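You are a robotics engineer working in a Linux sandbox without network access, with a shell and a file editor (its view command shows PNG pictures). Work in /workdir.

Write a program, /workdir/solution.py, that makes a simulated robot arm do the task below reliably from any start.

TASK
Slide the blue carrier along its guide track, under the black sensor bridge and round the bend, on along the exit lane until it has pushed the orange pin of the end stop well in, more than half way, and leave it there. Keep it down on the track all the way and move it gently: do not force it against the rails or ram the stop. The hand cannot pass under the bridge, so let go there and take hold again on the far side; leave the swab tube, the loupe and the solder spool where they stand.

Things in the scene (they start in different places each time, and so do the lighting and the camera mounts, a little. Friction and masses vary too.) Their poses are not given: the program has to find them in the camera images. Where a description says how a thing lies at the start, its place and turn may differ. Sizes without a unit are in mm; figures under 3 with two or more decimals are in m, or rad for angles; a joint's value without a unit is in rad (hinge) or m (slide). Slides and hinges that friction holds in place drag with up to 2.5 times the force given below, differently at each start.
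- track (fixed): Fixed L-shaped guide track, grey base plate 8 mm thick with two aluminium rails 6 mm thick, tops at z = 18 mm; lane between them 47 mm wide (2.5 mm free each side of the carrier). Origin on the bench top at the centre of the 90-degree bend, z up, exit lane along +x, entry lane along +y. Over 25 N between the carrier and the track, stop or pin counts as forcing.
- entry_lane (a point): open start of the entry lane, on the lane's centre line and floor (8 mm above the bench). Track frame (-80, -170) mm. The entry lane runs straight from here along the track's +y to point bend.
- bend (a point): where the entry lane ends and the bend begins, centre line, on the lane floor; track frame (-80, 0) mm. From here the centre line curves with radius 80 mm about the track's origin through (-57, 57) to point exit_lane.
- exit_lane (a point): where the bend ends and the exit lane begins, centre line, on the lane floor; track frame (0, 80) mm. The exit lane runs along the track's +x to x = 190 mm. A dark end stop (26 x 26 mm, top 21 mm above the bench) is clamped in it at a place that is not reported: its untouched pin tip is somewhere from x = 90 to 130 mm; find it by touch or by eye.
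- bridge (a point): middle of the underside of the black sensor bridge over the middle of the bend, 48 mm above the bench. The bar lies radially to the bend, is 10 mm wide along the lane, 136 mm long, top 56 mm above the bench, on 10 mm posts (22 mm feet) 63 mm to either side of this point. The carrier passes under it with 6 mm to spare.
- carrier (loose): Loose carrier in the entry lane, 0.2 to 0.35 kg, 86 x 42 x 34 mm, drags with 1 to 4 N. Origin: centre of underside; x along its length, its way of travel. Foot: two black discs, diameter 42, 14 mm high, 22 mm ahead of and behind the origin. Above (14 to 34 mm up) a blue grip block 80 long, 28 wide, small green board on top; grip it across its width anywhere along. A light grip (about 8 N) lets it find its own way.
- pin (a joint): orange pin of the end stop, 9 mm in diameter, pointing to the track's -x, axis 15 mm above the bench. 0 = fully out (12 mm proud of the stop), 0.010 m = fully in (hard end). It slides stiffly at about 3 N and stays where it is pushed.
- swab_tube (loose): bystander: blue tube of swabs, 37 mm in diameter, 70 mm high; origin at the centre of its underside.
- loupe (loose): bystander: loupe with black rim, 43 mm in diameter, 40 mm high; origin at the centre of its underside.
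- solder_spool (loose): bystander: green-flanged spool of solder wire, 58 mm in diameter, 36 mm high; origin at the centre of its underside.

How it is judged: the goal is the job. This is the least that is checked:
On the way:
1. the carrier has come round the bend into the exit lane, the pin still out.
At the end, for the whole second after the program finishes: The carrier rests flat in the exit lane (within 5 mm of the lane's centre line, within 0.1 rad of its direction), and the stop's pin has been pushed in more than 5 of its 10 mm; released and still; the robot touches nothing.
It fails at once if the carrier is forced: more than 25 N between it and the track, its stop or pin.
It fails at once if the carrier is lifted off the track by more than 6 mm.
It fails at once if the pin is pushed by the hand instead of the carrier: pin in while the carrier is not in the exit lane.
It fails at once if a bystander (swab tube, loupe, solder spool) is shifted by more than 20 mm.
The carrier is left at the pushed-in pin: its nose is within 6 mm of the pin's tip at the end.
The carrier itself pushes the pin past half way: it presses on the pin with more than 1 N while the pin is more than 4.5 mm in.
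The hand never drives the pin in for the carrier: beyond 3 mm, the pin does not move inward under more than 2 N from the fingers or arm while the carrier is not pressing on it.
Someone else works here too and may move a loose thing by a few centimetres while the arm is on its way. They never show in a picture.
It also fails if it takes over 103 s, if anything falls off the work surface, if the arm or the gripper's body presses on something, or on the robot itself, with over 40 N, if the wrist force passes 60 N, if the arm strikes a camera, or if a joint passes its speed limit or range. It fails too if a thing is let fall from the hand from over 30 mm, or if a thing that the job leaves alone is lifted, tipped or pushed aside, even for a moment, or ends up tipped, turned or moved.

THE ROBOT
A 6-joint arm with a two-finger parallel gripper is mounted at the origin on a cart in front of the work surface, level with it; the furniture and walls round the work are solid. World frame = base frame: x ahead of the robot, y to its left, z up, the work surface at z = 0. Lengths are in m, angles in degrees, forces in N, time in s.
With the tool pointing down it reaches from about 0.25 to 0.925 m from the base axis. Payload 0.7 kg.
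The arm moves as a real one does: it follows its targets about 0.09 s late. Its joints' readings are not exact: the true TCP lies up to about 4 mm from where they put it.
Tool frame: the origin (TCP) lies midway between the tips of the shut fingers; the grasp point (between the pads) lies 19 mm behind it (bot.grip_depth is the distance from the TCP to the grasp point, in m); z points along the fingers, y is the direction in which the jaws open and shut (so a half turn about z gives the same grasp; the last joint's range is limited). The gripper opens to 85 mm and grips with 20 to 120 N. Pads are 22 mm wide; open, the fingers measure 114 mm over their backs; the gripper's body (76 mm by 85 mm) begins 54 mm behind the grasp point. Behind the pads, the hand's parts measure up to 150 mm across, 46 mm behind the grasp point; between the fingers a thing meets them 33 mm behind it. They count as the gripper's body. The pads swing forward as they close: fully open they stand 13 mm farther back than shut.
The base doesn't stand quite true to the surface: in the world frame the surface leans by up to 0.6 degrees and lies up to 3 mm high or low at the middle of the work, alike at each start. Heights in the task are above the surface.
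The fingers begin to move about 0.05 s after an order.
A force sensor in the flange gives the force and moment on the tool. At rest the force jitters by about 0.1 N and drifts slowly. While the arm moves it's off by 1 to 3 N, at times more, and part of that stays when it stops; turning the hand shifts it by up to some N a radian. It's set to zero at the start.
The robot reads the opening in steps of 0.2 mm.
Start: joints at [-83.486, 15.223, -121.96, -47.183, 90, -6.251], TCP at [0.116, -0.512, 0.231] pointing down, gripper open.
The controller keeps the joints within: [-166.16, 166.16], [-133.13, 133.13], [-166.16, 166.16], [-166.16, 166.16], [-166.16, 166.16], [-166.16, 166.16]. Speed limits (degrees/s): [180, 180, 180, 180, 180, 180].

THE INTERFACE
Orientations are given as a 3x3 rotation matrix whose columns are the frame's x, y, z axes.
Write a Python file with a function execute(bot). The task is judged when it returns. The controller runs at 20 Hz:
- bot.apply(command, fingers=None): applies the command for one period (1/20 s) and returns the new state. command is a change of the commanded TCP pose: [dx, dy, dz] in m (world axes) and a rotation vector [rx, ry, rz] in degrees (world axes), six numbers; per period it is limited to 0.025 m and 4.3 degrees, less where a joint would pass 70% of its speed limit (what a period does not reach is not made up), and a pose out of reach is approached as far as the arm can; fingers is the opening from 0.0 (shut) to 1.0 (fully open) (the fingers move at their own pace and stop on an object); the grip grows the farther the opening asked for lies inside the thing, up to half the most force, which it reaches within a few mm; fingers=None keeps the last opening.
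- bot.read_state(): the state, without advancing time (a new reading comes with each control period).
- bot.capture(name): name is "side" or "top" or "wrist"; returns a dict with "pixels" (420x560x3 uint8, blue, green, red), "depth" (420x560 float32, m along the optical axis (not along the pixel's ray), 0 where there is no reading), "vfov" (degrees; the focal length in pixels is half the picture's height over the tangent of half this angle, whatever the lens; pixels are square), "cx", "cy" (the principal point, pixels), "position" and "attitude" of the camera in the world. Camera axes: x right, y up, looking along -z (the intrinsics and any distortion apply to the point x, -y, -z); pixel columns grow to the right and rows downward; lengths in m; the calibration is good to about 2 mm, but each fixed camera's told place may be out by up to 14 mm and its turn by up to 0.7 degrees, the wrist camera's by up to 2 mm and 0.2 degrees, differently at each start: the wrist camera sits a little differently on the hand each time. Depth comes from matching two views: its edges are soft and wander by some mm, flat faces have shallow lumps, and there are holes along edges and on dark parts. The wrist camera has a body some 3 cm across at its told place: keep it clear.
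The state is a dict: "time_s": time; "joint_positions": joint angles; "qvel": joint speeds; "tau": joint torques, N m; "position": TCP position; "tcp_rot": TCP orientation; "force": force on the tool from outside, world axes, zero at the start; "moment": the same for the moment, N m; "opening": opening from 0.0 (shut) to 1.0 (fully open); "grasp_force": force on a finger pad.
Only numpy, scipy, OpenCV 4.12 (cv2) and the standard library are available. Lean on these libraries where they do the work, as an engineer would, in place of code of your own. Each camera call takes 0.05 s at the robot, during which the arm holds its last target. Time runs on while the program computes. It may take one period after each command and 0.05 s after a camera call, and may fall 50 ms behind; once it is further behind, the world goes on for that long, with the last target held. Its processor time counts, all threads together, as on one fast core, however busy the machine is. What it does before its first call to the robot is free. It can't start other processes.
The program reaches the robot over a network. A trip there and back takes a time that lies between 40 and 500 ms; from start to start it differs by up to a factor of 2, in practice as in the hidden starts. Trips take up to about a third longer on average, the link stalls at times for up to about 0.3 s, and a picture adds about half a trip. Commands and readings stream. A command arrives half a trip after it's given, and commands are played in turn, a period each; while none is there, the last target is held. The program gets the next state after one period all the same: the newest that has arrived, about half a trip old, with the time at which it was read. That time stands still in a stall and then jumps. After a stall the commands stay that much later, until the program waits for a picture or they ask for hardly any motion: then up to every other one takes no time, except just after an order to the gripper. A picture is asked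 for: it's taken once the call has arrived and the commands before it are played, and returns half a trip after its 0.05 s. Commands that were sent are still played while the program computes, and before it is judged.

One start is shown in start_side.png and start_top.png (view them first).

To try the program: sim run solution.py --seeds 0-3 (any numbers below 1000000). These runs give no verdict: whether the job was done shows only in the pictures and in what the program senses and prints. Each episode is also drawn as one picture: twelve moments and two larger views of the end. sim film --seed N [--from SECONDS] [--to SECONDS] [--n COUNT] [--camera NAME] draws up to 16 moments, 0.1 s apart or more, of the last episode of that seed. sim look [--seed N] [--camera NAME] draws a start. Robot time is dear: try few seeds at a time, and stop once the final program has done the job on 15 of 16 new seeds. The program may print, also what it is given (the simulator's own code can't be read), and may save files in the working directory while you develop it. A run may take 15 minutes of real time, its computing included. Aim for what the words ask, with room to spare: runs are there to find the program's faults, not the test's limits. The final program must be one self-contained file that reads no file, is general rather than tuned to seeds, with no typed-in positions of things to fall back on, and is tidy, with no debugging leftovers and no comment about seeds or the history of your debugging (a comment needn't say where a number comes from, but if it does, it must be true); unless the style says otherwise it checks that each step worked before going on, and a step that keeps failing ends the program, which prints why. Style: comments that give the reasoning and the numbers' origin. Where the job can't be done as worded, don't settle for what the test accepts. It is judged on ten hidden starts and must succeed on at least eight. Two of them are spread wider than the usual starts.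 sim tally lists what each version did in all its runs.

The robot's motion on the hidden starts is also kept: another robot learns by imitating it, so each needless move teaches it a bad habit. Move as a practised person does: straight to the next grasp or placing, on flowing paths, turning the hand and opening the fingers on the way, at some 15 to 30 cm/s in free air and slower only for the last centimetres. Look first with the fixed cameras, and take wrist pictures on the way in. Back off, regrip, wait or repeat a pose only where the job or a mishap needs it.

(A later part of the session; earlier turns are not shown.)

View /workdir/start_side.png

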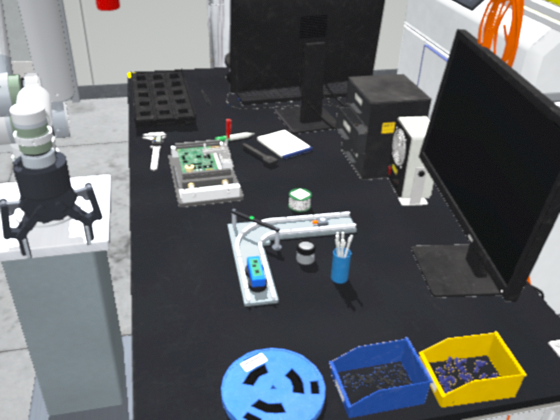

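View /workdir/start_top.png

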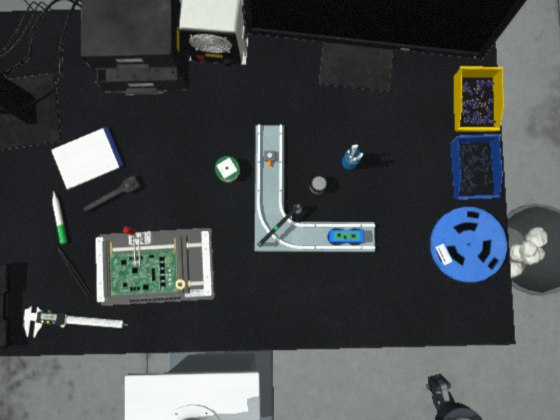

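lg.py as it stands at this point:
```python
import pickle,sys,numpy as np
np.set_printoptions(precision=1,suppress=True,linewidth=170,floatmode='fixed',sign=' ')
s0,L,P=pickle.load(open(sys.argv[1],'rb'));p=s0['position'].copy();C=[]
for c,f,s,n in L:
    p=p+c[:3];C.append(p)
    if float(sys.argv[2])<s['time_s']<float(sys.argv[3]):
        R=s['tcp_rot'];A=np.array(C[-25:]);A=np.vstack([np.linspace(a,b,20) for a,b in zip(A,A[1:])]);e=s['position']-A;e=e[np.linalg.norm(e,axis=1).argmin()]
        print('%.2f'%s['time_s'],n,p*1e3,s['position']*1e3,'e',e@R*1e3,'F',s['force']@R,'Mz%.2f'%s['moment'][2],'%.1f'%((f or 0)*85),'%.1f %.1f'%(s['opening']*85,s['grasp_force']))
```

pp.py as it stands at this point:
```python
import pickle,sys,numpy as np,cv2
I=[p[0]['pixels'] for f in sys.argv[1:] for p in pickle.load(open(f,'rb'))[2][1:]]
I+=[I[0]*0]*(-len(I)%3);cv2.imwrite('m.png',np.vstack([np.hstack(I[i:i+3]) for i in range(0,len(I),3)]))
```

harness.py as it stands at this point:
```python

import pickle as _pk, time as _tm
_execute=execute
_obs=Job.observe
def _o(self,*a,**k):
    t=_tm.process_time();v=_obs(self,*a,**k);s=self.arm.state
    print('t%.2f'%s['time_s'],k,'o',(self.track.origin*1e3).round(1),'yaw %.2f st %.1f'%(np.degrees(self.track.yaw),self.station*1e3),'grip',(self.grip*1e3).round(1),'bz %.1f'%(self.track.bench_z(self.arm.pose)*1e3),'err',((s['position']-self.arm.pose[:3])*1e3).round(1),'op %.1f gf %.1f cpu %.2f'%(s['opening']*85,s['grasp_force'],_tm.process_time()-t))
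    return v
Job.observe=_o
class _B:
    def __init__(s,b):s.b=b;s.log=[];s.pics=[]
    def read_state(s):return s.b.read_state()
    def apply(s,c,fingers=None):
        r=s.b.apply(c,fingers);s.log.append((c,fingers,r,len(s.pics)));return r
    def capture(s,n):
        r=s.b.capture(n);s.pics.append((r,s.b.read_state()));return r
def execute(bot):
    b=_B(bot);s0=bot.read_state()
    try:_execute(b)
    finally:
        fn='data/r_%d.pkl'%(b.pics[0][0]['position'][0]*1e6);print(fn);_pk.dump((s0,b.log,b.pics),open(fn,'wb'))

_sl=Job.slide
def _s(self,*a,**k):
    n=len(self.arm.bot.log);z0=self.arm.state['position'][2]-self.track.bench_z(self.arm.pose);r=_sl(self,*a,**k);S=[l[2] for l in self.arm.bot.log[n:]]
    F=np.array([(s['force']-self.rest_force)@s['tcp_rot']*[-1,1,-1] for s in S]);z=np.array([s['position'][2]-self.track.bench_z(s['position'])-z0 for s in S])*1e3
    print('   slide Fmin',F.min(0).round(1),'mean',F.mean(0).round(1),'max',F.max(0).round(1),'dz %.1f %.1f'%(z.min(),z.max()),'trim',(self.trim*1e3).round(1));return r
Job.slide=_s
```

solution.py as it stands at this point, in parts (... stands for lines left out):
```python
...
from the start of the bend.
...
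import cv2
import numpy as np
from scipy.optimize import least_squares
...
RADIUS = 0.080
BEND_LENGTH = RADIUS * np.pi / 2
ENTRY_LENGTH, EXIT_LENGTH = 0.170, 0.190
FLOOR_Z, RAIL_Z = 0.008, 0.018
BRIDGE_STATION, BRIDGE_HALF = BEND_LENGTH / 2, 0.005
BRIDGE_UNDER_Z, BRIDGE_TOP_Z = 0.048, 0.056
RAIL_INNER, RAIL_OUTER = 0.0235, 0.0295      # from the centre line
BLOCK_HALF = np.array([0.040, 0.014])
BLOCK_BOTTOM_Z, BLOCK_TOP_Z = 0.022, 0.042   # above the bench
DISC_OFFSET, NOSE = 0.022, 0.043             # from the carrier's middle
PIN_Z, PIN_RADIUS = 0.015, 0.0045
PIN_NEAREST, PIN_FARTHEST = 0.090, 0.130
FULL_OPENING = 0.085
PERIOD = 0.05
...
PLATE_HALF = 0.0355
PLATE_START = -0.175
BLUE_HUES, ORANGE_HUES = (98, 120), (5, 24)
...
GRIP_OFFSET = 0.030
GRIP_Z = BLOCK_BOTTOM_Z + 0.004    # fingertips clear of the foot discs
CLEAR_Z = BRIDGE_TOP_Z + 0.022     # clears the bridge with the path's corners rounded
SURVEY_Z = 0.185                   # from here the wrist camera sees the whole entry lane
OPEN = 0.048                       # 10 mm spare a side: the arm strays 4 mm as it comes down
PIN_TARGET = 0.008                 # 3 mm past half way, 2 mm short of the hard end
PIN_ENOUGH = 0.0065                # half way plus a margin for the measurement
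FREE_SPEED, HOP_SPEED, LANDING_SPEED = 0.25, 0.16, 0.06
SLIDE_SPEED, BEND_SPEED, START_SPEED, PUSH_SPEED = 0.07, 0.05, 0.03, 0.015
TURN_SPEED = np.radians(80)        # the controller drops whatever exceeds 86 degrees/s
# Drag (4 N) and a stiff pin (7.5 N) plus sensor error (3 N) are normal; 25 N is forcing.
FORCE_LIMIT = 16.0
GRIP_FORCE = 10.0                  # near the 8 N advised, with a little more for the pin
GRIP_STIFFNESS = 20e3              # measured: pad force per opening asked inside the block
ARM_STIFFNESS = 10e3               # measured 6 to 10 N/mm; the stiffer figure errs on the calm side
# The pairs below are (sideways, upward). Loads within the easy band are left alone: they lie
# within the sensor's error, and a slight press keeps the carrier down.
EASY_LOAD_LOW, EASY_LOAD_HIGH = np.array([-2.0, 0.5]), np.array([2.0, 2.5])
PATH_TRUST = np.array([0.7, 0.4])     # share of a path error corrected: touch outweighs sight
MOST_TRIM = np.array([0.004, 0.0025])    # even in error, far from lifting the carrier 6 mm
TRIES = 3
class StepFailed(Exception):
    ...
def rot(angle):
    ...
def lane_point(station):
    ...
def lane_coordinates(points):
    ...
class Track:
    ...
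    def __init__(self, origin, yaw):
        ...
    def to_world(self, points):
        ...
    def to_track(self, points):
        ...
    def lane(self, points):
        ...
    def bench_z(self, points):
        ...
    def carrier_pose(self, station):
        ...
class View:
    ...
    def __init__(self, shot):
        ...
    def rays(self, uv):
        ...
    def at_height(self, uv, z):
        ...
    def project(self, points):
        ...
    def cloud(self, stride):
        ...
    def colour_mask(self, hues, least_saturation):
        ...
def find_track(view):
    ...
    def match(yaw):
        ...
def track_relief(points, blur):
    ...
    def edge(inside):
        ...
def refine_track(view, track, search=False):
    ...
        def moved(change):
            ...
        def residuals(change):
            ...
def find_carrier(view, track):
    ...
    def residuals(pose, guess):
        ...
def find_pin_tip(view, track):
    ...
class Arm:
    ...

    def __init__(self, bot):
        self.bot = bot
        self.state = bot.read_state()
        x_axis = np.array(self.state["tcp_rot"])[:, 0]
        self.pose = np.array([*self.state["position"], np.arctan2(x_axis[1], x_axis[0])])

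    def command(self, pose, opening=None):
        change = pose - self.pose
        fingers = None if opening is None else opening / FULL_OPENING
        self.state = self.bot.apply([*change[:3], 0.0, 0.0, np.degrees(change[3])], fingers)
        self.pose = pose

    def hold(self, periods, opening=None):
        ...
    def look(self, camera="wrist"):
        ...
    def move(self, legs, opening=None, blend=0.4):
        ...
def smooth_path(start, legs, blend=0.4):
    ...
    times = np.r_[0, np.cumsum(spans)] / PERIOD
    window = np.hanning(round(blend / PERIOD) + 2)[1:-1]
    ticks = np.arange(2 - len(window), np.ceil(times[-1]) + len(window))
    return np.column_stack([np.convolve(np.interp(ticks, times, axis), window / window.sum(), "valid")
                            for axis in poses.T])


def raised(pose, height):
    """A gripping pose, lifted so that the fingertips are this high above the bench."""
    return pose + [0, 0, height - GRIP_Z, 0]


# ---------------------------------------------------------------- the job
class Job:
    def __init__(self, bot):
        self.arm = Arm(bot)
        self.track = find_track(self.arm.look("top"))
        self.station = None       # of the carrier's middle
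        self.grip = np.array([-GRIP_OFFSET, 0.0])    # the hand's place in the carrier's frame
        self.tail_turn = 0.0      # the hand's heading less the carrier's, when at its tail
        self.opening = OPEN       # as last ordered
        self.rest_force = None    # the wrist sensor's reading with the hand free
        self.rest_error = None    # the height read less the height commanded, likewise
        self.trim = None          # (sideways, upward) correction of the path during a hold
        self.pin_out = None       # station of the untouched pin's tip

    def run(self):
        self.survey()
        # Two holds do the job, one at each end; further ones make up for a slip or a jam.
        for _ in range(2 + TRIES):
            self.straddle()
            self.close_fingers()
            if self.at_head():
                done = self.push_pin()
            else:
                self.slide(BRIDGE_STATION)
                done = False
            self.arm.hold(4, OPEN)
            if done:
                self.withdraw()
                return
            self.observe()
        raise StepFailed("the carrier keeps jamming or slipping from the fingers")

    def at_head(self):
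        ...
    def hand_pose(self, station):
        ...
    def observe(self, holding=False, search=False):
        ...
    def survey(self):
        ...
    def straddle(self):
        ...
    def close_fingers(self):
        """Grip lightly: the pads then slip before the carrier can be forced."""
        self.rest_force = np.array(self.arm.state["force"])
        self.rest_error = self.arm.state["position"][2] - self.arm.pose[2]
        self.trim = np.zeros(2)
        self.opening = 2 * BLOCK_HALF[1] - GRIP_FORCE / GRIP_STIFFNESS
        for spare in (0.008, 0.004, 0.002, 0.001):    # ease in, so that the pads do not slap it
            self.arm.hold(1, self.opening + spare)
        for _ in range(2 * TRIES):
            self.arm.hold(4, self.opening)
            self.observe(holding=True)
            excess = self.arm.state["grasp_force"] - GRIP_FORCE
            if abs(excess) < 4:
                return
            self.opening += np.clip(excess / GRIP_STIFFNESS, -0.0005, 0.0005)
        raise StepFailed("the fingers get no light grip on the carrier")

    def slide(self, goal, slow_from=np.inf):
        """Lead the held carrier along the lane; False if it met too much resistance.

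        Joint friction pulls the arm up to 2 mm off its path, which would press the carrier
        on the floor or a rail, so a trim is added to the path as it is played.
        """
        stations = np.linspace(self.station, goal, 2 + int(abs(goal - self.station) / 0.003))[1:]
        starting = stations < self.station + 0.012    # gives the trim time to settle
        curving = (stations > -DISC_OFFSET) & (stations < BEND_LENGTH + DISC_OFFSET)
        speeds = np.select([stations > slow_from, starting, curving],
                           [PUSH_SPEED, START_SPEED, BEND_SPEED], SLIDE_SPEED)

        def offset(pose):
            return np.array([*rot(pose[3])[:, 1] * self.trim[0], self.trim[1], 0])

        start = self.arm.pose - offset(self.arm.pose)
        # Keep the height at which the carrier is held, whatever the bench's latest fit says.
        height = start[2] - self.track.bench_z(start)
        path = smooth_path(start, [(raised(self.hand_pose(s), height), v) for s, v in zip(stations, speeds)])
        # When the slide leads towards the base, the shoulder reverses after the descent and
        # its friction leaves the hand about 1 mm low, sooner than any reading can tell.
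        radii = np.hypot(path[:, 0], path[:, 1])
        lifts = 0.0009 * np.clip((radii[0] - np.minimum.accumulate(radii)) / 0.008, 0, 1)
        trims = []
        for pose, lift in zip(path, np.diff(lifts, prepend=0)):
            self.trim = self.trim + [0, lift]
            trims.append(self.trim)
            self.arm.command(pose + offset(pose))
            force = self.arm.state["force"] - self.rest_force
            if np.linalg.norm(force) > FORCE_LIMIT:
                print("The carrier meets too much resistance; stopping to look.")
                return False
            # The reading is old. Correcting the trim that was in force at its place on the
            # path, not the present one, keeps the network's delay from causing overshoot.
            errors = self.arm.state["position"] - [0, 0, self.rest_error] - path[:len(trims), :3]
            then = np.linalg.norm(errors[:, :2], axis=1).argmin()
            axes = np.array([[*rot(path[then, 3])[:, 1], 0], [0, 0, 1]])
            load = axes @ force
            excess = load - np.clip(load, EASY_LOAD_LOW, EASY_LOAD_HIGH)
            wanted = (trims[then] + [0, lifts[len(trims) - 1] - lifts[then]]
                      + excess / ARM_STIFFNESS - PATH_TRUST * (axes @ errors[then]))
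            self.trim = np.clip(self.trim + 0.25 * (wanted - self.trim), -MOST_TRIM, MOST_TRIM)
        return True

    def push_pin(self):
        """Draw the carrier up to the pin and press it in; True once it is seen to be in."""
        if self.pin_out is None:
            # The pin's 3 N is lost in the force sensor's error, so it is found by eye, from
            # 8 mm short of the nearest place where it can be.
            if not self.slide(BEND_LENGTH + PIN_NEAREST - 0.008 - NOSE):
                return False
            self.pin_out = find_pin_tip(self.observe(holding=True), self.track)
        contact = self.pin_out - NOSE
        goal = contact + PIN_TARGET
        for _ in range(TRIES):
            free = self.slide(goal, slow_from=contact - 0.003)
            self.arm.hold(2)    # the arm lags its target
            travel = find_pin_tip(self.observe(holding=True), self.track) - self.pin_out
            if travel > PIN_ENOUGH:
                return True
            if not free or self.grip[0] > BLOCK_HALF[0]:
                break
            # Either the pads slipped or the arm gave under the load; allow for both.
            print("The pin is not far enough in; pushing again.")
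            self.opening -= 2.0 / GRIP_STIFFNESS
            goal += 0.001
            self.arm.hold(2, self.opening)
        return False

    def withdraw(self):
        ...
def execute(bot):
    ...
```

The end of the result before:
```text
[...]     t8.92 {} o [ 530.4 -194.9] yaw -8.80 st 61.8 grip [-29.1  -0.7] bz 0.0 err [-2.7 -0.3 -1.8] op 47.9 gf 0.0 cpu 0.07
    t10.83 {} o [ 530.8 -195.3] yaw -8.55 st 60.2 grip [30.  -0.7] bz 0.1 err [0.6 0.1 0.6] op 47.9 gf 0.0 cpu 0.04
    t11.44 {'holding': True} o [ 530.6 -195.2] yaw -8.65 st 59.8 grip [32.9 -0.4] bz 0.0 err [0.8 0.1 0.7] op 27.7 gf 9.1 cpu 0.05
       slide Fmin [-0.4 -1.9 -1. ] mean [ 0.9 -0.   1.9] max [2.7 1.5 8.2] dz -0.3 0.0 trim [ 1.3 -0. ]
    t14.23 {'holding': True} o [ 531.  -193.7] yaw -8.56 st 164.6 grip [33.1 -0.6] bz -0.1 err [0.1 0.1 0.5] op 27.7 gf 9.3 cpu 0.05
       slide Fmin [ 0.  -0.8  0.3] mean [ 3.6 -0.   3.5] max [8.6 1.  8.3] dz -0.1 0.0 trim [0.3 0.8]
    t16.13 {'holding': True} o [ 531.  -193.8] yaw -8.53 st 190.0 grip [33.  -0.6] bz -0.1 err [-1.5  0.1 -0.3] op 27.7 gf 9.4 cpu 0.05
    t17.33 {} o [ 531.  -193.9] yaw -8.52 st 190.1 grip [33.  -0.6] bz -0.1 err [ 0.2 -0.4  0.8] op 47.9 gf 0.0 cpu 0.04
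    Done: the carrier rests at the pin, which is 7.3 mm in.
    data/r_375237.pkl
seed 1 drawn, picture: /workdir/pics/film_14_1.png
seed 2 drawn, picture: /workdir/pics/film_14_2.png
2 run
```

```bash
cd /workdir; python3 lg.py data/r_375237.pkl 5.2 9.8 | awk 'NR%2'; python3 lg.py data/r_382057.pkl 5.6 10.3 | awk 'NR%2'; python3 pp.py data/r_382057.pkl
```

View /workdir/m.png

```text
5.27 4 [ 435.9 -300.7   25.1] [ 436.0 -301.1   25.7] e [-0.4  0.1 -0.0] F [ 2.7 -3.3 -2.5] Mz0.06 0.0 27.7 8.5
5.36 4 [ 436.0 -300.1   25.1] [ 436.0 -301.1   25.7] e [-0.4  0.1 -0.0] F [ 2.8 -3.4 -2.6] Mz0.06 0.0 27.7 8.5
5.46 4 [ 436.4 -298.4   25.2] [ 436.0 -301.1   25.7] e [-0.4  0.1 -0.0] F [ 3.0 -3.2 -2.5] Mz0.06 0.0 27.7 8.5
5.55 4 [ 437.0 -295.6   25.3] [ 435.9 -301.0   25.7] e [-0.3  0.0 -0.0] F [ 1.2 -1.8 -1.2] Mz0.01 0.0 27.7 8.4
5.66 4 [ 437.5 -292.5   25.4] [ 435.4 -300.7   25.7] e [ 0.0 -0.5 -0.0] F [ 0.2 -1.8 -2.3] Mz-0.00 0.0 27.7 8.5
5.76 4 [ 438.3 -288.5   25.7] [ 435.7 -298.6   25.7] e [ 0.0 -0.7 -0.5] F [-1.9 -2.7 -6.5] Mz0.01 0.0 27.7 9.0
5.85 4 [ 439.3 -282.9   26.1] [ 436.6 -295.6   25.7] e [-0.0 -0.4 -0.4] F [-2.8 -3.5 -8.3] Mz0.02 0.0 27.7 9.2
5.96 4 [ 440.2 -276.2   26.4] [ 437.7 -291.4   25.7] e [-0.0 -0.1 -0.2] F [ -2.7  -4.1 -10.8] Mz0.03 0.0 27.7 9.6
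6.06 4 [ 441.2 -269.2   26.6] [ 438.7 -285.9   25.7] e [ 0.0 -0.1  0.2] F [ -3.3  -3.3 -11.2] Mz0.02 0.0 27.7 9.5
6.16 4 [ 442.3 -262.3   26.7] [ 439.5 -278.9   25.7] e [ 0.1 -0.3  0.6] F [-2.1 -2.8 -9.7] Mz0.02 0.0 27.7 9.4
6.27 4 [ 443.4 -255.4   26.9] [ 440.5 -271.2   25.7] e [-0.0 -0.4  0.8] F [-4.3 -2.5 -8.5] Mz-0.00 0.0 27.7 9.3
6.37 4 [ 444.5 -248.5   27.0] [ 441.5 -264.2   25.8] e [ 0.1 -0.4  0.9] F [-1.0 -3.4 -8.3] Mz0.01 0.0 27.7 9.3
6.46 4 [ 445.5 -241.6   27.1] [ 442.5 -257.8   25.8] e [ 0.1 -0.5  1.0] F [-1.6 -3.7 -8.4] Mz-0.00 0.0 27.7 9.3
6.57 4 [ 446.5 -235.3   27.3] [ 443.5 -250.7   25.8] e [ 0.1 -0.6  1.1] F [-1.7 -2.2 -6.9] Mz0.02 0.0 27.7 9.2
6.65 4 [ 447.4 -229.7   27.3] [ 444.4 -245.0   25.9] e [-0.0 -0.6  1.2] F [-2.4 -3.1 -6.3] Mz0.00 0.0 27.7 9.2
6.77 4 [ 448.1 -224.7   27.4] [ 445.5 -237.4   25.9] e [ 0.0 -0.7  1.3] F [-1.0 -1.4 -6.4] Mz0.01 0.0 27.7 9.1
6.86 4 [ 448.8 -219.7   27.5] [ 446.2 -232.2   25.9] e [ 0.0 -0.7  1.4] F [-1.1 -2.6 -7.4] Mz-0.00 0.0 27.7 9.1
6.96 4 [ 449.4 -214.8   27.6] [ 447.0 -227.1   25.9] e [ 0.0 -0.8  1.4] F [-1.2 -2.9 -7.1] Mz-0.00 0.0 27.7 9.1
7.05 4 [ 450.0 -209.8   27.7] [ 447.5 -222.5   25.9] e [ 0.0 -0.9  1.5] F [-1.2 -3.1 -6.0] Mz-0.01 0.0 27.7 9.1
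7.17 4 [ 450.5 -204.9   27.7] [ 448.1 -216.7   26.0] e [-0.1 -1.0  1.6] F [-1.4 -2.5 -6.2] Mz-0.02 0.0 27.7 9.1
7.26 4 [ 451.0 -200.0   27.8] [ 448.6 -212.1   26.0] e [-0.1 -1.1  1.7] F [-1.8 -3.1 -6.1] Mz-0.01 0.0 27.7 9.1
7.37 4 [ 451.4 -195.0   27.9] [ 449.2 -206.7   26.0] e [-0.2 -1.1  1.7] F [-0.8 -3.5 -5.7] Mz0.01 0.0 27.7 9.0
7.46 4 [ 451.9 -190.1   28.0] [ 449.5 -202.2   26.0] e [-0.3 -1.2  1.8] F [-1.6 -2.7 -5.0] Mz-0.00 0.0 27.7 9.0
7.57 4 [ 452.4 -185.3   28.0] [ 449.9 -196.8   26.0] e [-0.4 -1.3  1.8] F [-0.9 -3.0 -5.8] Mz-0.00 0.0 27.7 9.0
7.67 4 [ 453.2 -180.4   28.0] [ 450.4 -191.8   26.1] e [-0.5 -1.2  1.9] F [-0.7 -2.0 -5.1] Mz0.01 0.0 27.7 9.0
7.77 4 [ 454.3 -175.6   28.1] [ 450.9 -187.0   26.1] e [-0.4 -1.2  1.9] F [-1.7 -4.4 -4.7] Mz0.00 0.0 27.7 9.0
7.86 4 [ 455.7 -170.9   28.1] [ 451.5 -182.5   26.1] e [-0.5 -1.3  2.0] F [-3.7 -5.2 -7.4] Mz0.08 0.0 27.7 9.6
7.95 4 [ 457.3 -166.3   28.1] [ 452.3 -178.0   26.1] e [-0.5 -1.3  2.0] F [-3.4 -5.2 -7.6] Mz0.09 0.0 27.7 9.6
8.06 4 [ 459.2 -161.8   28.1] [ 453.6 -172.7   26.1] e [-0.5 -1.4  2.0] F [ -2.3  -6.5 -10.5] Mz0.16 0.0 27.7 10.1
8.16 4 [ 461.4 -157.4   28.1] [ 455.1 -168.0   26.1] e [-0.6 -1.3  2.0] F [ -3.4  -6.2 -10.1] Mz0.20 0.0 27.7 10.4
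8.26 4 [ 463.3 -153.9   28.2] [ 456.8 -163.3   26.1] e [-0.6 -1.4  2.0] F [-2.4 -5.9 -7.9] Mz0.17 0.0 27.7 10.1
8.37 4 [ 464.3 -152.3   28.2] [ 458.6 -158.4   26.1] e [-0.8 -1.8  2.0] F [-2.8 -3.7 -7.8] Mz0.07 0.0 27.7 9.4
8.47 4 [ 464.6 -152.1   28.2] [ 459.8 -154.9   26.2] e [-1.1 -2.3  2.0] F [-2.3 -0.6 -7.4] Mz0.01 0.0 27.7 9.2
8.56 4 [ 464.7 -152.3   28.2] [ 460.3 -153.3   26.2] e [-1.2 -2.6  2.0] F [-3.3 -1.9 -8.1] Mz0.01 48.0 27.7 9.4
8.67 4 [ 464.7 -152.3   28.2] [ 460.6 -152.9   26.1] e [-1.2 -2.5  2.0] F [-2.6 -3.4 -9.8] Mz0.04 48.0 27.7 9.6
8.97 5 [ 464.7 -152.3   28.4] [ 462.7 -152.6   26.9] e [-0.4 -1.1  1.3] F [ 0.1 -2.7  0.9] Mz0.00 0.0 47.9 0.0
9.06 5 [ 464.7 -152.3   31.6] [ 463.6 -152.6   27.7] e [-0.1 -0.4  0.5] F [-0.2 -2.7 -0.1] Mz-0.01 0.0 47.9 0.0
9.18 5 [ 464.7 -152.3   41.3] [ 464.0 -152.5   28.7] e [-0.0 -0.1 -0.5] F [-0.1 -2.4  1.0] Mz-0.01 0.0 47.9 0.0
9.28 5 [ 464.8 -152.2   56.1] [ 463.8 -152.3   32.6] e [-0.7 -0.6  0.1] F [ 0.4 -1.9  1.9] Mz0.00 0.0 47.9 0.0
9.38 5 [ 466.5 -150.8   69.8] [ 463.8 -152.2   43.0] e [-0.7 -0.7  0.1] F [ 0.1 -2.9  0.4] Mz-0.01 0.0 47.9 0.0
9.47 5 [ 472.7 -145.7   77.5] [ 464.6 -152.2   58.3] e [-0.4 -0.2  0.2] F [ 0.9 -2.2  0.6] Mz-0.01 0.0 47.9 0.0
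9.57 5 [ 483.3 -136.9   79.3] [ 467.6 -150.6   72.2] e [-0.3  0.5 -0.4] F [-0.5 -1.3  0.5] Mz0.00 0.0 47.9 0.0
9.62 5 [ 495.1 -127.1   78.3] [ 470.0 -148.9   76.3] e [-0.4  0.8 -1.0] F [-1.4 -2.6  0.1] Mz-0.00 0.0 47.9 0.0
9.78 5 [ 504.0 -119.7   73.6] [ 485.7 -136.3   82.1] e [ 0.3  1.1 -2.9] F [-0.2 -1.9  0.8] Mz-0.00 0.0 47.9 0.0
5.62 4 [ 518.2 -383.9   24.8] [ 518.4 -384.4   25.5] e [-0.5  0.1  0.0] F [ 9.8 -3.5 -2.8] Mz0.10 0.0 27.7 9.3
5.73 4 [ 518.4 -383.4   24.8] [ 518.4 -384.4   25.5] e [-0.5  0.1  0.0] F [ 9.8 -3.5 -2.8] Mz0.10 0.0 27.7 9.3
5.83 4 [ 518.6 -381.6   24.9] [ 518.4 -384.4   25.5] e [-0.5  0.1  0.0] F [ 9.7 -3.6 -2.8] Mz0.09 0.0 27.7 9.3
5.92 4 [ 518.4 -378.9   25.0] [ 518.4 -384.4   25.5] e [-0.5  0.1  0.0] F [10.1 -3.8 -2.0] Mz0.10 0.0 27.7 9.2
6.04 4 [ 517.6 -376.0   25.3] [ 518.6 -384.6   25.6] e [-0.7  0.2  0.0] F [ 9.0 -3.6  0.7] Mz0.12 0.0 27.7 9.1
6.12 4 [ 516.5 -372.3   25.5] [ 518.2 -384.1   25.5] e [-0.1 -0.1  0.0] F [ 9.2 -3.9 -2.8] Mz0.11 0.0 27.7 9.7
6.24 4 [ 515.1 -367.0   25.7] [ 517.7 -380.9   25.5] e [ 0.2 -0.8 -0.6] F [ 7.4 -3.8 -7.4] Mz0.11 0.0 27.7 9.9
6.34 4 [ 513.5 -360.4   25.8] [ 516.6 -376.7   25.5] e [ 0.0 -1.1 -0.3] F [ 6.9 -4.5 -5.2] Mz0.10 0.0 27.7 9.8
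6.44 4 [ 511.7 -353.6   25.8] [ 515.2 -371.3   25.5] e [-0.0 -1.0  0.0] F [ 7.2 -2.7 -5.7] Mz0.10 0.0 27.7 9.8
6.53 4 [ 509.9 -346.9   25.8] [ 513.9 -365.9   25.5] e [ 0.0 -1.0  0.2] F [ 6.3 -3.1 -5.7] Mz0.10 0.0 27.7 9.8
6.64 4 [ 508.0 -340.2   25.9] [ 511.9 -357.9   25.6] e [ 0.1 -0.9  0.2] F [ 7.0 -3.6 -5.9] Mz0.10 0.0 27.7 9.8
6.73 4 [ 506.1 -333.4   26.0] [ 510.2 -351.7   25.6] e [ 0.1 -0.9  0.2] F [ 5.8 -4.2 -6.2] Mz0.10 0.0 27.7 9.8
6.84 4 [ 504.2 -326.7   26.0] [ 508.2 -344.3   25.6] e [-0.0 -0.9  0.2] F [ 7.9 -3.5 -3.7] Mz0.10 0.0 27.7 9.8
6.93 4 [ 502.2 -320.0   26.0] [ 506.5 -338.1   25.6] e [ 0.0 -0.9  0.3] F [ 7.6 -4.0 -5.3] Mz0.09 0.0 27.7 9.8
7.04 4 [ 500.4 -313.5   26.0] [ 504.4 -330.7   25.7] e [ 0.1 -0.8  0.3] F [ 7.2 -2.9 -4.7] Mz0.10 0.0 27.7 9.8
7.13 4 [ 498.7 -307.7   26.1] [ 502.7 -324.6   25.7] e [ 0.0 -0.8  0.3] F [ 8.1 -4.0 -6.6] Mz0.11 0.0 27.7 9.8
7.23 4 [ 497.2 -302.7   26.1] [ 500.9 -318.1   25.7] e [ 0.1 -0.8  0.3] F [ 6.5 -3.5 -4.6] Mz0.09 0.0 27.7 9.8
7.34 4 [ 495.7 -297.9   26.1] [ 499.1 -311.7   25.7] e [-0.0 -0.8  0.3] F [ 7.2 -4.1 -5.4] Mz0.10 0.0 27.7 9.7
7.44 4 [ 494.1 -293.2   26.2] [ 497.5 -306.6   25.7] e [ 0.0 -0.8  0.4] F [ 7.9 -4.2 -5.4] Mz0.12 0.0 27.7 9.7
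7.54 4 [ 492.5 -288.5   26.3] [ 496.0 -301.8   25.8] e [-0.0 -0.8  0.4] F [ 7.2 -4.4 -5.3] Mz0.12 0.0 27.7 9.7
7.63 4 [ 490.8 -283.8   26.3] [ 494.6 -297.4   25.8] e [-0.1 -0.9  0.4] F [ 6.5 -3.5 -5.2] Mz0.10 0.0 27.7 9.7
7.74 4 [ 489.1 -279.2   26.3] [ 492.8 -292.3   25.8] e [-0.1 -1.0  0.4] F [ 5.8 -5.0 -7.4] Mz0.15 0.0 27.7 9.5
7.83 4 [ 487.4 -274.5   26.4] [ 491.1 -288.2   25.8] e [-0.2 -1.2  0.5] F [ 7.4 -7.3 -7.3] Mz0.24 0.0 27.7 9.2
7.93 4 [ 485.6 -269.9   26.5] [ 489.1 -283.6   25.8] e [-0.3 -1.5  0.5] F [ 5.6 -7.0 -7.5] Mz0.24 0.0 27.7 8.8
8.03 4 [ 484.0 -265.3   26.6] [ 487.4 -279.4   25.8] e [-0.5 -1.6  0.5] F [ 8.1 -8.0 -7.4] Mz0.29 0.0 27.7 8.3
8.12 4 [ 482.5 -260.7   26.7] [ 485.7 -275.5   25.8] e [-0.6 -1.7  0.6] F [ 6.6 -8.7 -8.1] Mz0.35 0.0 27.7 8.4
8.24 4 [ 481.2 -256.0   26.8] [ 483.4 -269.7   25.8] e [-0.8 -1.9  0.7] F [  6.4 -11.5  -8.3] Mz0.43 0.0 27.7 9.1
8.34 4 [ 480.3 -251.2   26.9] [ 481.6 -265.0   25.8] e [-0.9 -1.9  0.8] F [  4.2 -11.6  -9.0] Mz0.44 0.0 27.7 10.3
8.43 4 [ 479.6 -246.4   27.0] [ 480.4 -261.0   25.8] e [-0.9 -1.9  0.8] F [  4.8 -12.7 -10.2] Mz0.53 0.0 27.7 11.1
8.53 4 [ 479.2 -241.5   27.2] [ 479.0 -255.6   25.9] e [-0.8 -1.9  0.9] F [  5.2 -14.5 -10.4] Mz0.55 0.0 27.7 12.4
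8.64 4 [ 479.1 -236.6   27.3] [ 478.1 -250.2   25.9] e [-0.8 -1.9  1.1] F [  4.2 -15.4 -11.1] Mz0.59 0.0 27.7 13.6
8.72 4 [ 479.2 -232.1   27.5] [ 477.6 -245.9   25.9] e [-0.8 -1.9  1.2] F [  4.6 -14.7 -10.6] Mz0.60 0.0 27.7 14.0
8.84 4 [ 479.3 -229.3   27.6] [ 477.2 -239.9   25.9] e [-0.8 -1.7  1.3] F [  3.6 -14.4 -12.3] Mz0.61 0.0 27.7 14.7
8.93 4 [ 479.4 -228.4   27.6] [ 477.2 -235.5   25.9] e [-0.8 -1.7  1.4] F [  3.9 -16.6  -9.7] Mz0.64 0.0 27.7 14.8
9.03 4 [ 479.4 -228.3   27.6] [ 477.3 -232.1   25.9] e [-0.7 -1.7  1.5] F [  4.4 -14.4  -9.3] Mz0.57 48.0 27.7 14.1
9.13 4 [ 479.4 -228.3   27.6] [ 477.5 -230.7   25.9] e [-0.7 -1.5  1.6] F [  3.9 -15.0 -10.5] Mz0.57 48.0 27.7 14.2
9.47 5 [ 479.4 -228.3   27.8] [ 478.8 -229.3   26.9] e [-0.1 -0.5  0.7] F [ 6.4 -6.2  0.1] Mz0.13 0.0 47.9 0.0
9.56 5 [ 479.4 -228.3   31.1] [ 479.2 -229.1   27.5] e [-0.1 -0.2  0.2] F [ 7.1 -6.2 -0.4] Mz0.13 0.0 47.9 0.0
9.67 5 [ 479.4 -228.3   40.8] [ 479.6 -229.0   28.4] e [-0.5  0.6  0.0] F [ 7.0 -6.0  0.4] Mz0.13 0.0 47.9 0.0
9.78 5 [ 479.4 -228.2   55.5] [ 480.0 -229.1   32.5] e [-0.4  1.0  0.1] F [ 5.9 -7.3  0.3] Mz0.14 0.0 47.9 0.0
9.87 5 [ 480.4 -226.2   69.3] [ 479.7 -228.9   41.1] e [-0.3  0.6  0.0] F [ 7.1 -5.8  0.8] Mz0.13 0.0 47.9 0.0
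9.97 5 [ 483.7 -219.0   77.1] [ 479.8 -228.7   55.4] e [-0.2  0.5  0.1] F [ 6.6 -6.9  1.8] Mz0.14 0.0 47.9 0.0
10.07 5 [ 489.6 -206.5   78.9] [ 479.9 -226.0   69.7] e [-0.2 -0.5 -0.2] F [ 6.6 -5.3 -0.4] Mz0.13 0.0 47.9 0.0
10.18 5 [ 496.2 -192.2   78.4] [ 482.4 -218.5   77.7] e [-0.3 -1.4 -0.7] F [ 7.0 -6.5 -1.0] Mz0.13 0.0 47.9 0.0
10.26 5 [ 501.6 -180.6   74.9] [ 487.2 -208.5   79.6] e [-0.2 -1.2 -0.9] F [ 6.2 -5.1 -2.2] Mz0.13 0.0 47.9 0.0
```

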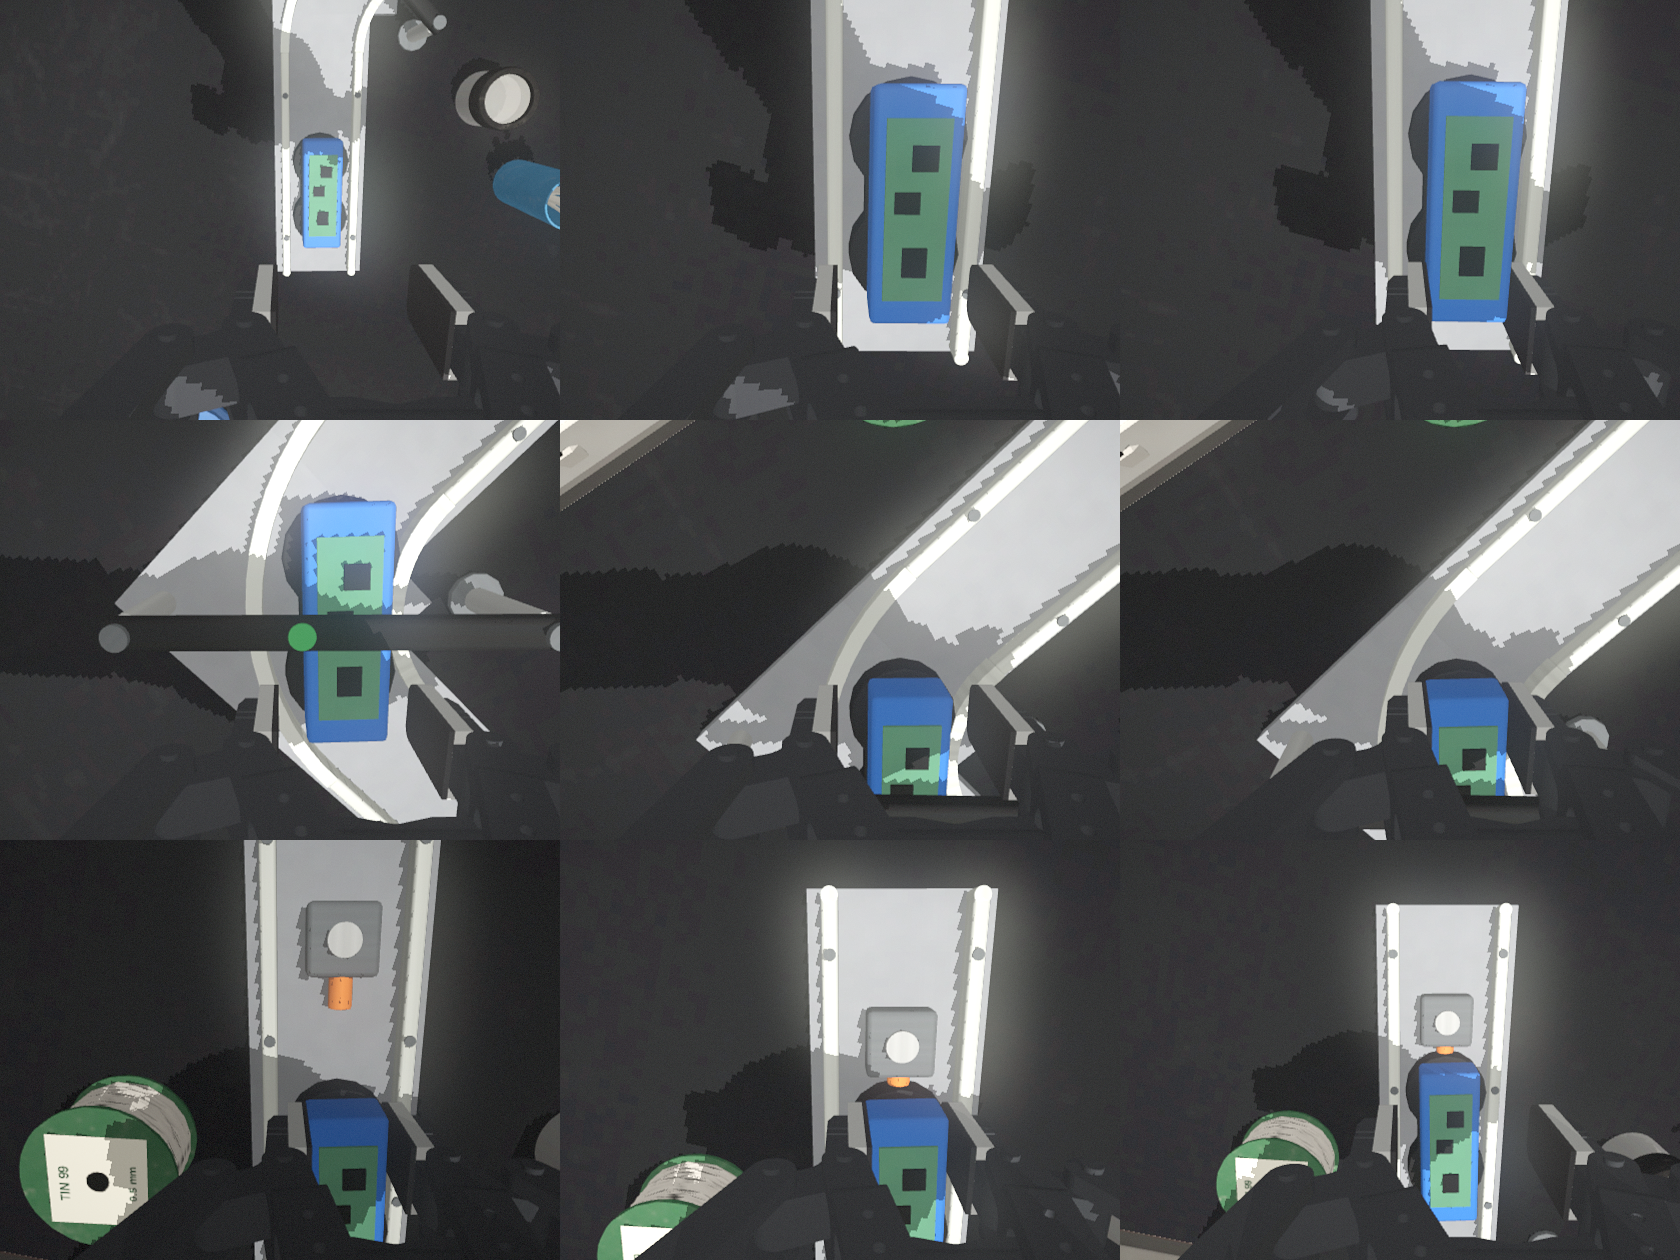

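```bash
cd /workdir; python3 - <<'E'
s=open('solution.py').read()
a=s.index("        def offset(pose):");b=s.index("    def push_pin")
s=s[:a]+'''        start = self.arm.pose - self.trim @ trim_axes(self.arm.pose)
        # Keep the height at which the carrier is held, whatever the bench's latest fit says.
        height = start[2] - self.track.bench_z(start)
        path = smooth_path(start, [(raised(self.hand_pose(station), height), speed)
                                   for station, speed in zip(stations, speeds)])
        # Moving towards the base after a descent, the arm runs 1 to 2 mm low, and does so
        # sooner than a reading can tell; the first millimetre is made up in advance.
        radii = np.hypot(path[:, 0], path[:, 1])
        inward = radii[0] - np.minimum.accumulate(radii)
        lifts = np.outer(np.clip(inward / 0.008, 0, 1), [0, 0.001, 0])
        feedback = [self.trim]
        for pose, lift in zip(path, lifts):
            self.trim = np.clip(feedback[-1] + lift, -MOST_TRIM, MOST_TRIM)
            feedback[-1] = self.trim - lift
            self.arm.command(pose + self.trim @ trim_axes(pose))
            wrench = self.arm.wrench()
            if np.linalg.norm(wrench[:3]) > FORCE_LIMIT:
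                print("The carrier meets too much resistance; stopping to look.")
                return False
            # The reading is old. Correcting the trim that was in force at its place on the
            # path, not the present one, keeps the network's delay from causing overshoot.
            errors = self.arm.measured_pose() - path[:len(feedback)]
            then = np.linalg.norm(errors[:, :2], axis=1).argmin()
            axes = trim_axes(path[then])
            load, error = axes @ wrench, axes @ errors[then]
            excess = load - np.clip(load, EASY_LOAD_LOW, EASY_LOAD_HIGH)
            error[excess * error > 0] = 0    # pushed off the path: touch outranks sight
            wanted = feedback[then] + excess / STIFFNESS - PATH_GAIN * error
            feedback.append(feedback[-1] + 0.25 * (wanted - feedback[-1]))    # smooths the noise
        return True

'''+s[b:]
s=s.replace("SLIDE_SPEED)\n\n        start =","SLIDE_SPEED)\n        start =")
a=s.index("ARM_STIFFNESS =");b=s.index("TRIES = 3")
s=s[:a]+'''# The triples below are (sideways, upward, about the vertical). Loads within the easy band are
# left alone: they lie within the sensor's error, and a slight press keeps the carrier down.
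EASY_LOAD_LOW, EASY_LOAD_HIGH = np.array([-2.0, 0.5, -0.08]), np.array([2.0, 2.5, 0.08])
STIFFNESS = np.array([7e3, 6e3, 20.0])    # measured 4 to 10 N/mm; in turning, at the far disc's 52 mm
PATH_GAIN = np.array([0.7, 0.5, 0.7])     # below 1, so that corrections do not overshoot
MOST_TRIM = np.array([0.004, 0.003, 0.06])    # even in error, far from lifting the carrier 6 mm
'''+s[b:]
a=s.index("        self.rest_force = None");b=s.index("        self.pin_out = None")
s=s[:a]+"        self.trim = np.zeros(3)   # correction of the path during a hold, along trim_axes\n"+s[b:]
a=s.index("        self.rest_force = np.array");b=s.index("        self.opening = 2 *")
s=s[:a]+"        self.arm.tare()\n        self.trim = np.zeros(3)\n"+s[b:]
a=s.index("        x_axis = np.array(self.state");b=s.index("    def command(")
s=s[:a]+'''        self.start_heading = self.read_heading()
        self.pose = np.array([*self.state["position"], self.start_heading])
        self.tare()

    def read_heading(self):
        x_axis = np.array(self.state["tcp_rot"])[:, 0]
        return np.arctan2(x_axis[1], x_axis[0])

    def tare(self):
        """Note what the sensors read with the hand free and at rest."""
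        self.height_error = self.state["position"][2] - self.pose[2]
        # Most of the force read is an offset that turns with the hand and was zeroed at the
        # start heading. The damping term keeps the estimate small if the hand has hardly turned.
        swing = rot(self.pose[3]) - rot(self.start_heading)
        self.turning_offset = np.linalg.solve(swing.T @ swing + 0.3 * np.eye(2),
                                              swing.T @ self.state["force"][:2])
        self.rest_wrench = np.zeros(4)
        self.rest_wrench = self.wrench()

    def wrench(self):
        """Outside force on the hand, and moment about the vertical."""
        wrench = np.array([*self.state["force"], self.state["moment"][2]]) - self.rest_wrench
        wrench[:2] -= rot(self.read_heading()) @ self.turning_offset
        return wrench

    def measured_pose(self):
        x, y, z = self.state["position"]
        return np.array([x, y, z - self.height_error, np.unwrap([self.pose[3], self.read_heading()])[1]])

'''+s[b:]
s=s.replace('''def raised(''','''def trim_axes(pose):
    """Unit changes of a pose: sideways, upward, about the vertical."""
    return np.array([[*rot(pose[3])[:, 1], 0, 0], [0, 0, 1, 0], [0, 0, 0, 1]])


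def raised(''')
s=s.replace("self.slide(BRIDGE_STATION)","self.slide(BRIDGE_STATION + 0.0015)    # under load the arm stops that short")
open('solution.py','w').write(s)
h=open('harness.py').read()
h=h.replace("(s['force']-self.rest_force)@","(s['force']-self.arm.rest_wrench[:3]-np.r_[rot(np.arctan2(s['tcp_rot'][1,0],s['tcp_rot'][0,0]))@self.arm.turning_offset,0])@")
open('harness.py','w').write(h)
E
cat > replay.py <<'E'
# offline smoke test: plays recorded sensor data into the program
import pickle,sys,solution
s0,L,P=pickle.load(open(sys.argv[1],'rb'))
class B:
    k=0;i=0;s=s0
    def read_state(b):return b.s
    def capture(b,n):
        p,b.s=P[b.k];b.k+=1;b.i=0;return p
    def apply(b,c,f=None):
        S=[l[2] for l in L if l[3]==b.k];b.s=S[min(b.i,len(S)-1)];b.i+=1;return b.s
solution.execute(B())
E
python3 replay.py data/r_375237.pkl && { cat solution.py harness.py > dev.py; sim run dev.py --seeds 1-4; }
```

```text
Done: the carrier rests at the pin, which is 7.3 mm in.
seed 1: ran (19.31 s, 0.16 s of it while the program computed)
  peaks (forces smoothed over 0.04 s; joint_speed as a share of its limit): {'wrist_N': 12.13, 'joint_speed': 0.34}
  printed:
    t3.23 {'search': True} o [ 558.4 -236.3] yaw 16.34 st -100.4 grip [-30.   0.] bz -1.2 err [-0.6 -1.   1.5] op 47.9 gf 0.0 cpu 0.07
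    t4.88 {} o [ 558.3 -236.5] yaw 16.20 st -100.2 grip [-30.   0.] bz -0.8 err [ 0.1 -0.2  0.6] op 47.9 gf 0.0 cpu 0.04
    t5.50 {'holding': True} o [ 558.3 -236.5] yaw 16.22 st -100.1 grip [-30.7  -2. ] bz -0.8 err [ 0.2 -0.5  0.7] op 27.7 gf 9.1 cpu 0.03
       slide Fmin [-0.9 -1.9 -3.3] mean [ 1.2 -0.8  0.8] max [3.4 1.1 6. ] dz -0.0 0.2 trim [ 0.2 -0.6 18.5]
    t9.37 {} o [ 557.3 -235.1] yaw 15.74 st 62.7 grip [-30.7  -2. ] bz -0.2 err [ 0.3 -0.4  1.2] op 47.9 gf 0.0 cpu 0.06
    t11.30 {} o [ 557.9 -235.4] yaw 16.10 st 62.2 grip [30. -2.] bz -0.0 err [0.6 0.  0.5] op 47.9 gf 0.0 cpu 0.05
    t11.95 {'holding': True} o [ 557.8 -235.4] yaw 16.03 st 62.1 grip [31.3 -1.7] bz -0.0 err [ 0.7 -0.   0.7] op 27.7 gf 11.9 cpu 0.03
       slide Fmin [-1.8 -4.2 -2.1] mean [ 0.9 -1.1  2.3] max [3.7 1.2 9.6] dz -0.1 0.1 trim [ 1.   0.3 13.3]
    t14.68 {'holding': True} o [ 557.6 -234.1] yaw 16.12 st 163.6 grip [32.3 -2.1] bz 0.1 err [ 0.  -0.2  0.4] op 27.7 gf 8.2 cpu 0.04
       slide Fmin [-0.5 -2.  -1.5] mean [ 3.2 -0.5  2.8] max [9.1 0.8 9.3] dz -0.2 0.0 trim [0.5 0.8 0.9]
    t16.77 {'holding': True} o [ 557.7 -234.4] yaw 16.14 st 202.0 grip [32.  -2.1] bz 0.0 err [-1.1 -0.9 -0.2] op 27.7 gf 8.9 cpu 0.03
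    t17.90 {} o [ 558.  -234.6] yaw 16.31 st 201.9 grip [32.  -2.1] bz -0.1 err [ 0.1 -0.1  0.8] op 47.9 gf 0.0 cpu 0.03
    Done: the carrier rests at the pin, which is 8.0 mm in.
    data/r_382057.pkl
seed 2: ran (18.72 s, 0.11 s of it while the program computed)
  peaks (forces smoothed over 0.04 s; joint_speed as a share of its limit): {'wrist_N': 11.69, 'joint_speed': 0.31}
  printed:
    t2.99 {'search': True} o [ 532.6 -194.9] yaw -8.50 st -89.0 grip [-30.   0.] bz -0.9 err [-0.6 -0.8  1.2] op 47.9 gf 0.0 cpu 0.07
    t4.58 {} o [ 532.4 -194.9] yaw -8.51 st -90.1 grip [-30.   0.] bz -0.6 err [ 0.3 -0.4  0.6] op 47.9 gf 0.0 cpu 0.05
    t5.21 {'holding': True} o [ 532.4 -194.9] yaw -8.55 st -90.2 grip [-29.1  -0.7] bz -0.6 err [ 0.1 -0.4  0.6] op 27.7 gf 8.5 cpu 0.05
       slide Fmin [-0.9 -1.5 -0.2] mean [2.7 0.1 2.9] max [5.9 2.3 9.8] dz -0.1 0.0 trim [-1.9  2.6 31.2]
    t8.92 {} o [ 530.5 -194.9] yaw -8.86 st 62.5 grip [-29.1  -0.7] bz -0.0 err [-1.1 -0.1 -0.3] op 47.9 gf 0.0 cpu 0.04
    t10.83 {} o [ 530.7 -195.2] yaw -8.66 st 62.3 grip [30.  -0.7] bz 0.1 err [0.6 0.1 0.6] op 47.9 gf 0.0 cpu 0.06
    t11.44 {'holding': True} o [ 530.7 -195.2] yaw -8.67 st 62.2 grip [31.2 -0.2] bz 0.0 err [0.6 0.1 0.6] op 27.7 gf 8.3 cpu 0.04
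       slide Fmin [-0.2 -4.7 -2.2] mean [ 1.6 -0.7  1.1] max [3.7 1.2 6.2] dz -0.2 0.0 trim [ 1.4 -0.2  6.9]
    t14.20 {'holding': True} o [ 531.1 -193.8] yaw -8.54 st 164.6 grip [31.4 -0.6] bz -0.1 err [0.2 0.1 0.6] op 27.7 gf 8.5 cpu 0.05
       slide Fmin [ 0.6 -1.  -0.4] mean [ 4.5 -0.3  2.6] max [10.   0.7  8.9] dz -0.1 0.0 trim [0.4 0.8 0.3]
    t16.11 {'holding': True} o [ 531.  -193.6] yaw -8.61 st 189.8 grip [31.3 -0.6] bz -0.1 err [-1.6  0.  -0.5] op 27.7 gf 8.8 cpu 0.03
    t17.32 {} o [ 531.1 -193.9] yaw -8.50 st 190.0 grip [31.3 -0.6] bz -0.1 err [ 0.2 -0.4  0.8] op 47.9 gf 0.0 cpu 0.04
    Done: the carrier rests at the pin, which is 7.2 mm in.
    data/r_375237.pkl
seed 3: ran (21.23 s, 0.11 s of it while the program computed)
  peaks (forces smoothed over 0.04 s; joint_speed as a share of its limit): {'wrist_N': 20.65, 'joint_speed': 0.33}
  printed:
    t3.13 {'search': True} o [ 487.1 -152.4] yaw 5.72 st -98.5 grip [-30.   0.] bz -0.5 err [-0.7 -0.6  1. ] op 47.9 gf 0.0 cpu 0.10
    t4.74 {} o [ 487.5 -152.5] yaw 5.61 st -99.5 grip [-30.   0.] bz 0.2 err [0.9 0.5 0.7] op 47.9 gf 0.0 cpu 0.06
    t5.36 {'holding': True} o [ 487.5 -152.6] yaw 5.58 st -99.6 grip [-29.2  -0.7] bz 0.2 err [ 0.2 -0.2  0.6] op 27.7 gf 8.3 cpu 0.05
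       slide Fmin [-1.2 -2.1 -5.4] mean [ 1.8 -0.1  0.9] max [4.7 1.6 9.5] dz -0.0 3.1 trim [ 1.1 -2.3 16.5]
    t9.32 {} o [ 486.8 -152.2] yaw 5.38 st 64.3 grip [-29.2  -0.7] bz 0.9 err [ 1.  -0.8  1.6] op 47.9 gf 0.0 cpu 0.05
    t11.22 {} o [ 487.  -152.4] yaw 5.46 st 68.0 grip [30.  -0.7] bz 1.0 err [-0.2  0.1  0.4] op 47.9 gf 0.0 cpu 0.05
    t11.83 {'holding': True} o [ 486.9 -152.4] yaw 5.39 st 63.7 grip [30.8  0.2] bz 0.9 err [ 0.2 -0.1  0.6] op 27.7 gf 12.5 cpu 0.05
    The carrier meets too much resistance; stopping to look.
       slide Fmin [ 0.2 -2.  -2.6] mean [ 1.7 -0.4  4. ] max [ 5.4  0.5 18.8] dz -0.1 0.2 trim [1.5 0.7 5.3]
    t13.12 {} o [ 486.8 -152.2] yaw 5.33 st 86.6 grip [30.8  0.2] bz 1.0 err [-0.6 -0.9 -1.1] op 47.9 gf 0.0 cpu 0.03
    t13.72 {} o [ 486.9 -152.2] yaw 5.39 st 86.6 grip [30.   0.2] bz 0.9 err [2.3 1.  1.7] op 47.9 gf 0.0 cpu 0.03
    t14.36 {'holding': True} o [ 486.8 -152.2] yaw 5.37 st 86.4 grip [30.9  0.1] bz 0.9 err [ 0.9 -0.3  1.7] op 27.7 gf 12.5 cpu 0.04
    The carrier meets too much resistance; stopping to look.
       slide Fmin [-1.2 -2.   5.3] mean [-0.2 -1.1  8.5] max [ 3.3  0.8 17.9] dz -0.1 -0.0 trim [0.6 1.1 0.3]
    t15.42 {} o [ 486.9 -152.2] yaw 5.45 st 89.6 grip [30.9  0.1] bz 1.0 err [-1.2 -0.5 -0.9] op 47.9 gf 0.0 cpu 0.05
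    t16.08 {} o [ 487.  -152.2] yaw 5.49 st 89.7 grip [30.   0.1] bz 0.9 err [1.6 1.4 1.7] op 47.9 gf 0.0 cpu 0.03
    t16.68 {'holding': True} o [ 486.9 -152.2] yaw 5.44 st 88.0 grip [32.1 -0.8] bz 1.0 err [ 0.9 -0.4  1.8] op 27.7 gf 11.8 cpu 0.05
    The carrier meets too much resistance; stopping to look.
       slide Fmin [-0.8 -2.2  8.2] mean [ 0.6 -1.5  9.8] max [ 1.5  1.1 17.7] dz -0.1 0.0 trim [ 0.6  1.4 -0.5]
    t17.58 {} o [ 486.9 -152.2] yaw 5.44 st 91.7 grip [32.1 -0.8] bz 1.0 err [-2.4 -2.1 -1.2] op 47.9 gf 0.0 cpu 0.03
    t18.27 {} o [ 486.9 -152.2] yaw 5.46 st 92.0 grip [30.  -0.8] bz 0.9 err [1.6 1.4 1.8] op 47.9 gf 0.0 cpu 0.05
    t18.90 {'holding': True} o [ 486.9 -152.2] yaw 5.50 st 90.0 grip [32.3 -0.8] bz 0.9 err [ 0.9 -0.5  1.8] op 27.7 gf 12.0 cpu 0.03
    The carrier meets too much resistance; stopping to look.
       slide Fmin [-0.2 -2.5  6.2] mean [ 1.5 -1.9  8.6] max [ 5.7  0.2 19.6] dz -0.1 0.0 trim [0.8 1.2 3.2]
    t19.80 {} o [ 486.8 -152.2] yaw 5.42 st 95.5 grip [32.3 -0.8] bz 0.9 err [-2.3 -2.1 -0.9] op 47.9 gf 0.0 cpu 0.05
    Stopped: the carrier keeps jamming or slipping from the fingers.
    data/r_389575.pkl
seed 4: ran (19.13 s, 0.06 s of it while the program computed)
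  peaks (forces smoothed over 0.04 s; joint_speed as a share of its limit): {'wrist_N': 10.74, 'joint_speed': 0.34}
  printed:
    t2.94 {'search': True} o [ 478.4 -220.8] yaw -8.53 st -102.2 grip [-30.   0.] bz -3.8 err [-0.8 -0.4  1. ] op 47.9 gf 0.0 cpu 0.11
    t4.72 {} o [ 478.5 -221. ] yaw -8.67 st -102.0 grip [-30.   0.] bz -2.8 err [-0.1 -0.1  0.2] op 47.9 gf 0.0 cpu 0.03
    t5.31 {'holding': True} o [ 478.5 -221. ] yaw -8.66 st -102.0 grip [-30.4  -0.7] bz -2.8 err [-0.1 -0.2  0.3] op 27.7 gf 8.9 cpu 0.04
       slide Fmin [-1.1 -1.4 -4.9] mean [ 1.6 -0.   1.2] max [3.9 1.7 6.5] dz 0.0 1.6 trim [ 0.9 -0.5  0.9]
    t9.22 {} o [ 478.4 -221.3] yaw -9.07 st 63.5 grip [-30.4  -0.7] bz -2.0 err [-1.2  0.6  0.1] op 47.9 gf 0.0 cpu 0.04
    t11.08 {} o [ 478.7 -221.9] yaw -8.75 st 63.0 grip [30.  -0.7] bz -2.0 err [0.2 0.1 0.4] op 47.9 gf 0.0 cpu 0.04
    t11.68 {'holding': True} o [ 478.7 -221.8] yaw -8.81 st 63.1 grip [31.2 -0.5] bz -2.0 err [0.3 0.1 0.5] op 27.7 gf 10.0 cpu 0.04
       slide Fmin [ 0.3 -1.7 -4.1] mean [ 1.9 -0.3  1.3] max [3.9 1.3 5.5] dz -0.1 0.6 trim [ 1.5 -0.5  3.1]
    t14.39 {'holding': True} o [ 478.9 -222.1] yaw -8.58 st 164.8 grip [31.6 -0.8] bz -2.2 err [ 0.5 -0.5  1. ] op 27.7 gf 10.5 cpu 0.04
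       slide Fmin [ 1.3 -0.9  1.3] mean [4.5 0.2 3.7] max [9.3 1.2 9. ] dz -0.1 0.0 trim [ 0.2  0.8 -0. ]
    t16.69 {'holding': True} o [ 478.8 -222.3] yaw -8.63 st 214.8 grip [31.2 -0.7] bz -2.2 err [-1.3  0.  -0.4] op 27.7 gf 10.0 cpu 0.03
    t17.78 {} o [ 479.  -222.6] yaw -8.51 st 214.8 grip [31.2 -0.7] bz -2.5 err [ 0.1 -0.1  0.5] op 47.9 gf 0.0 cpu 0.04
    Done: the carrier rests at the pin, which is 8.1 mm in.
    data/r_385907.pkl
seed 1 drawn, picture: /workdir/pics/film_18_1.png
seed 2 drawn, picture: /workdir/pics/film_18_2.png
seed 3 drawn, picture: /workdir/pics/film_18_3.png
seed 4 drawn, picture: /workdir/pics/film_18_4.png
4 run
```

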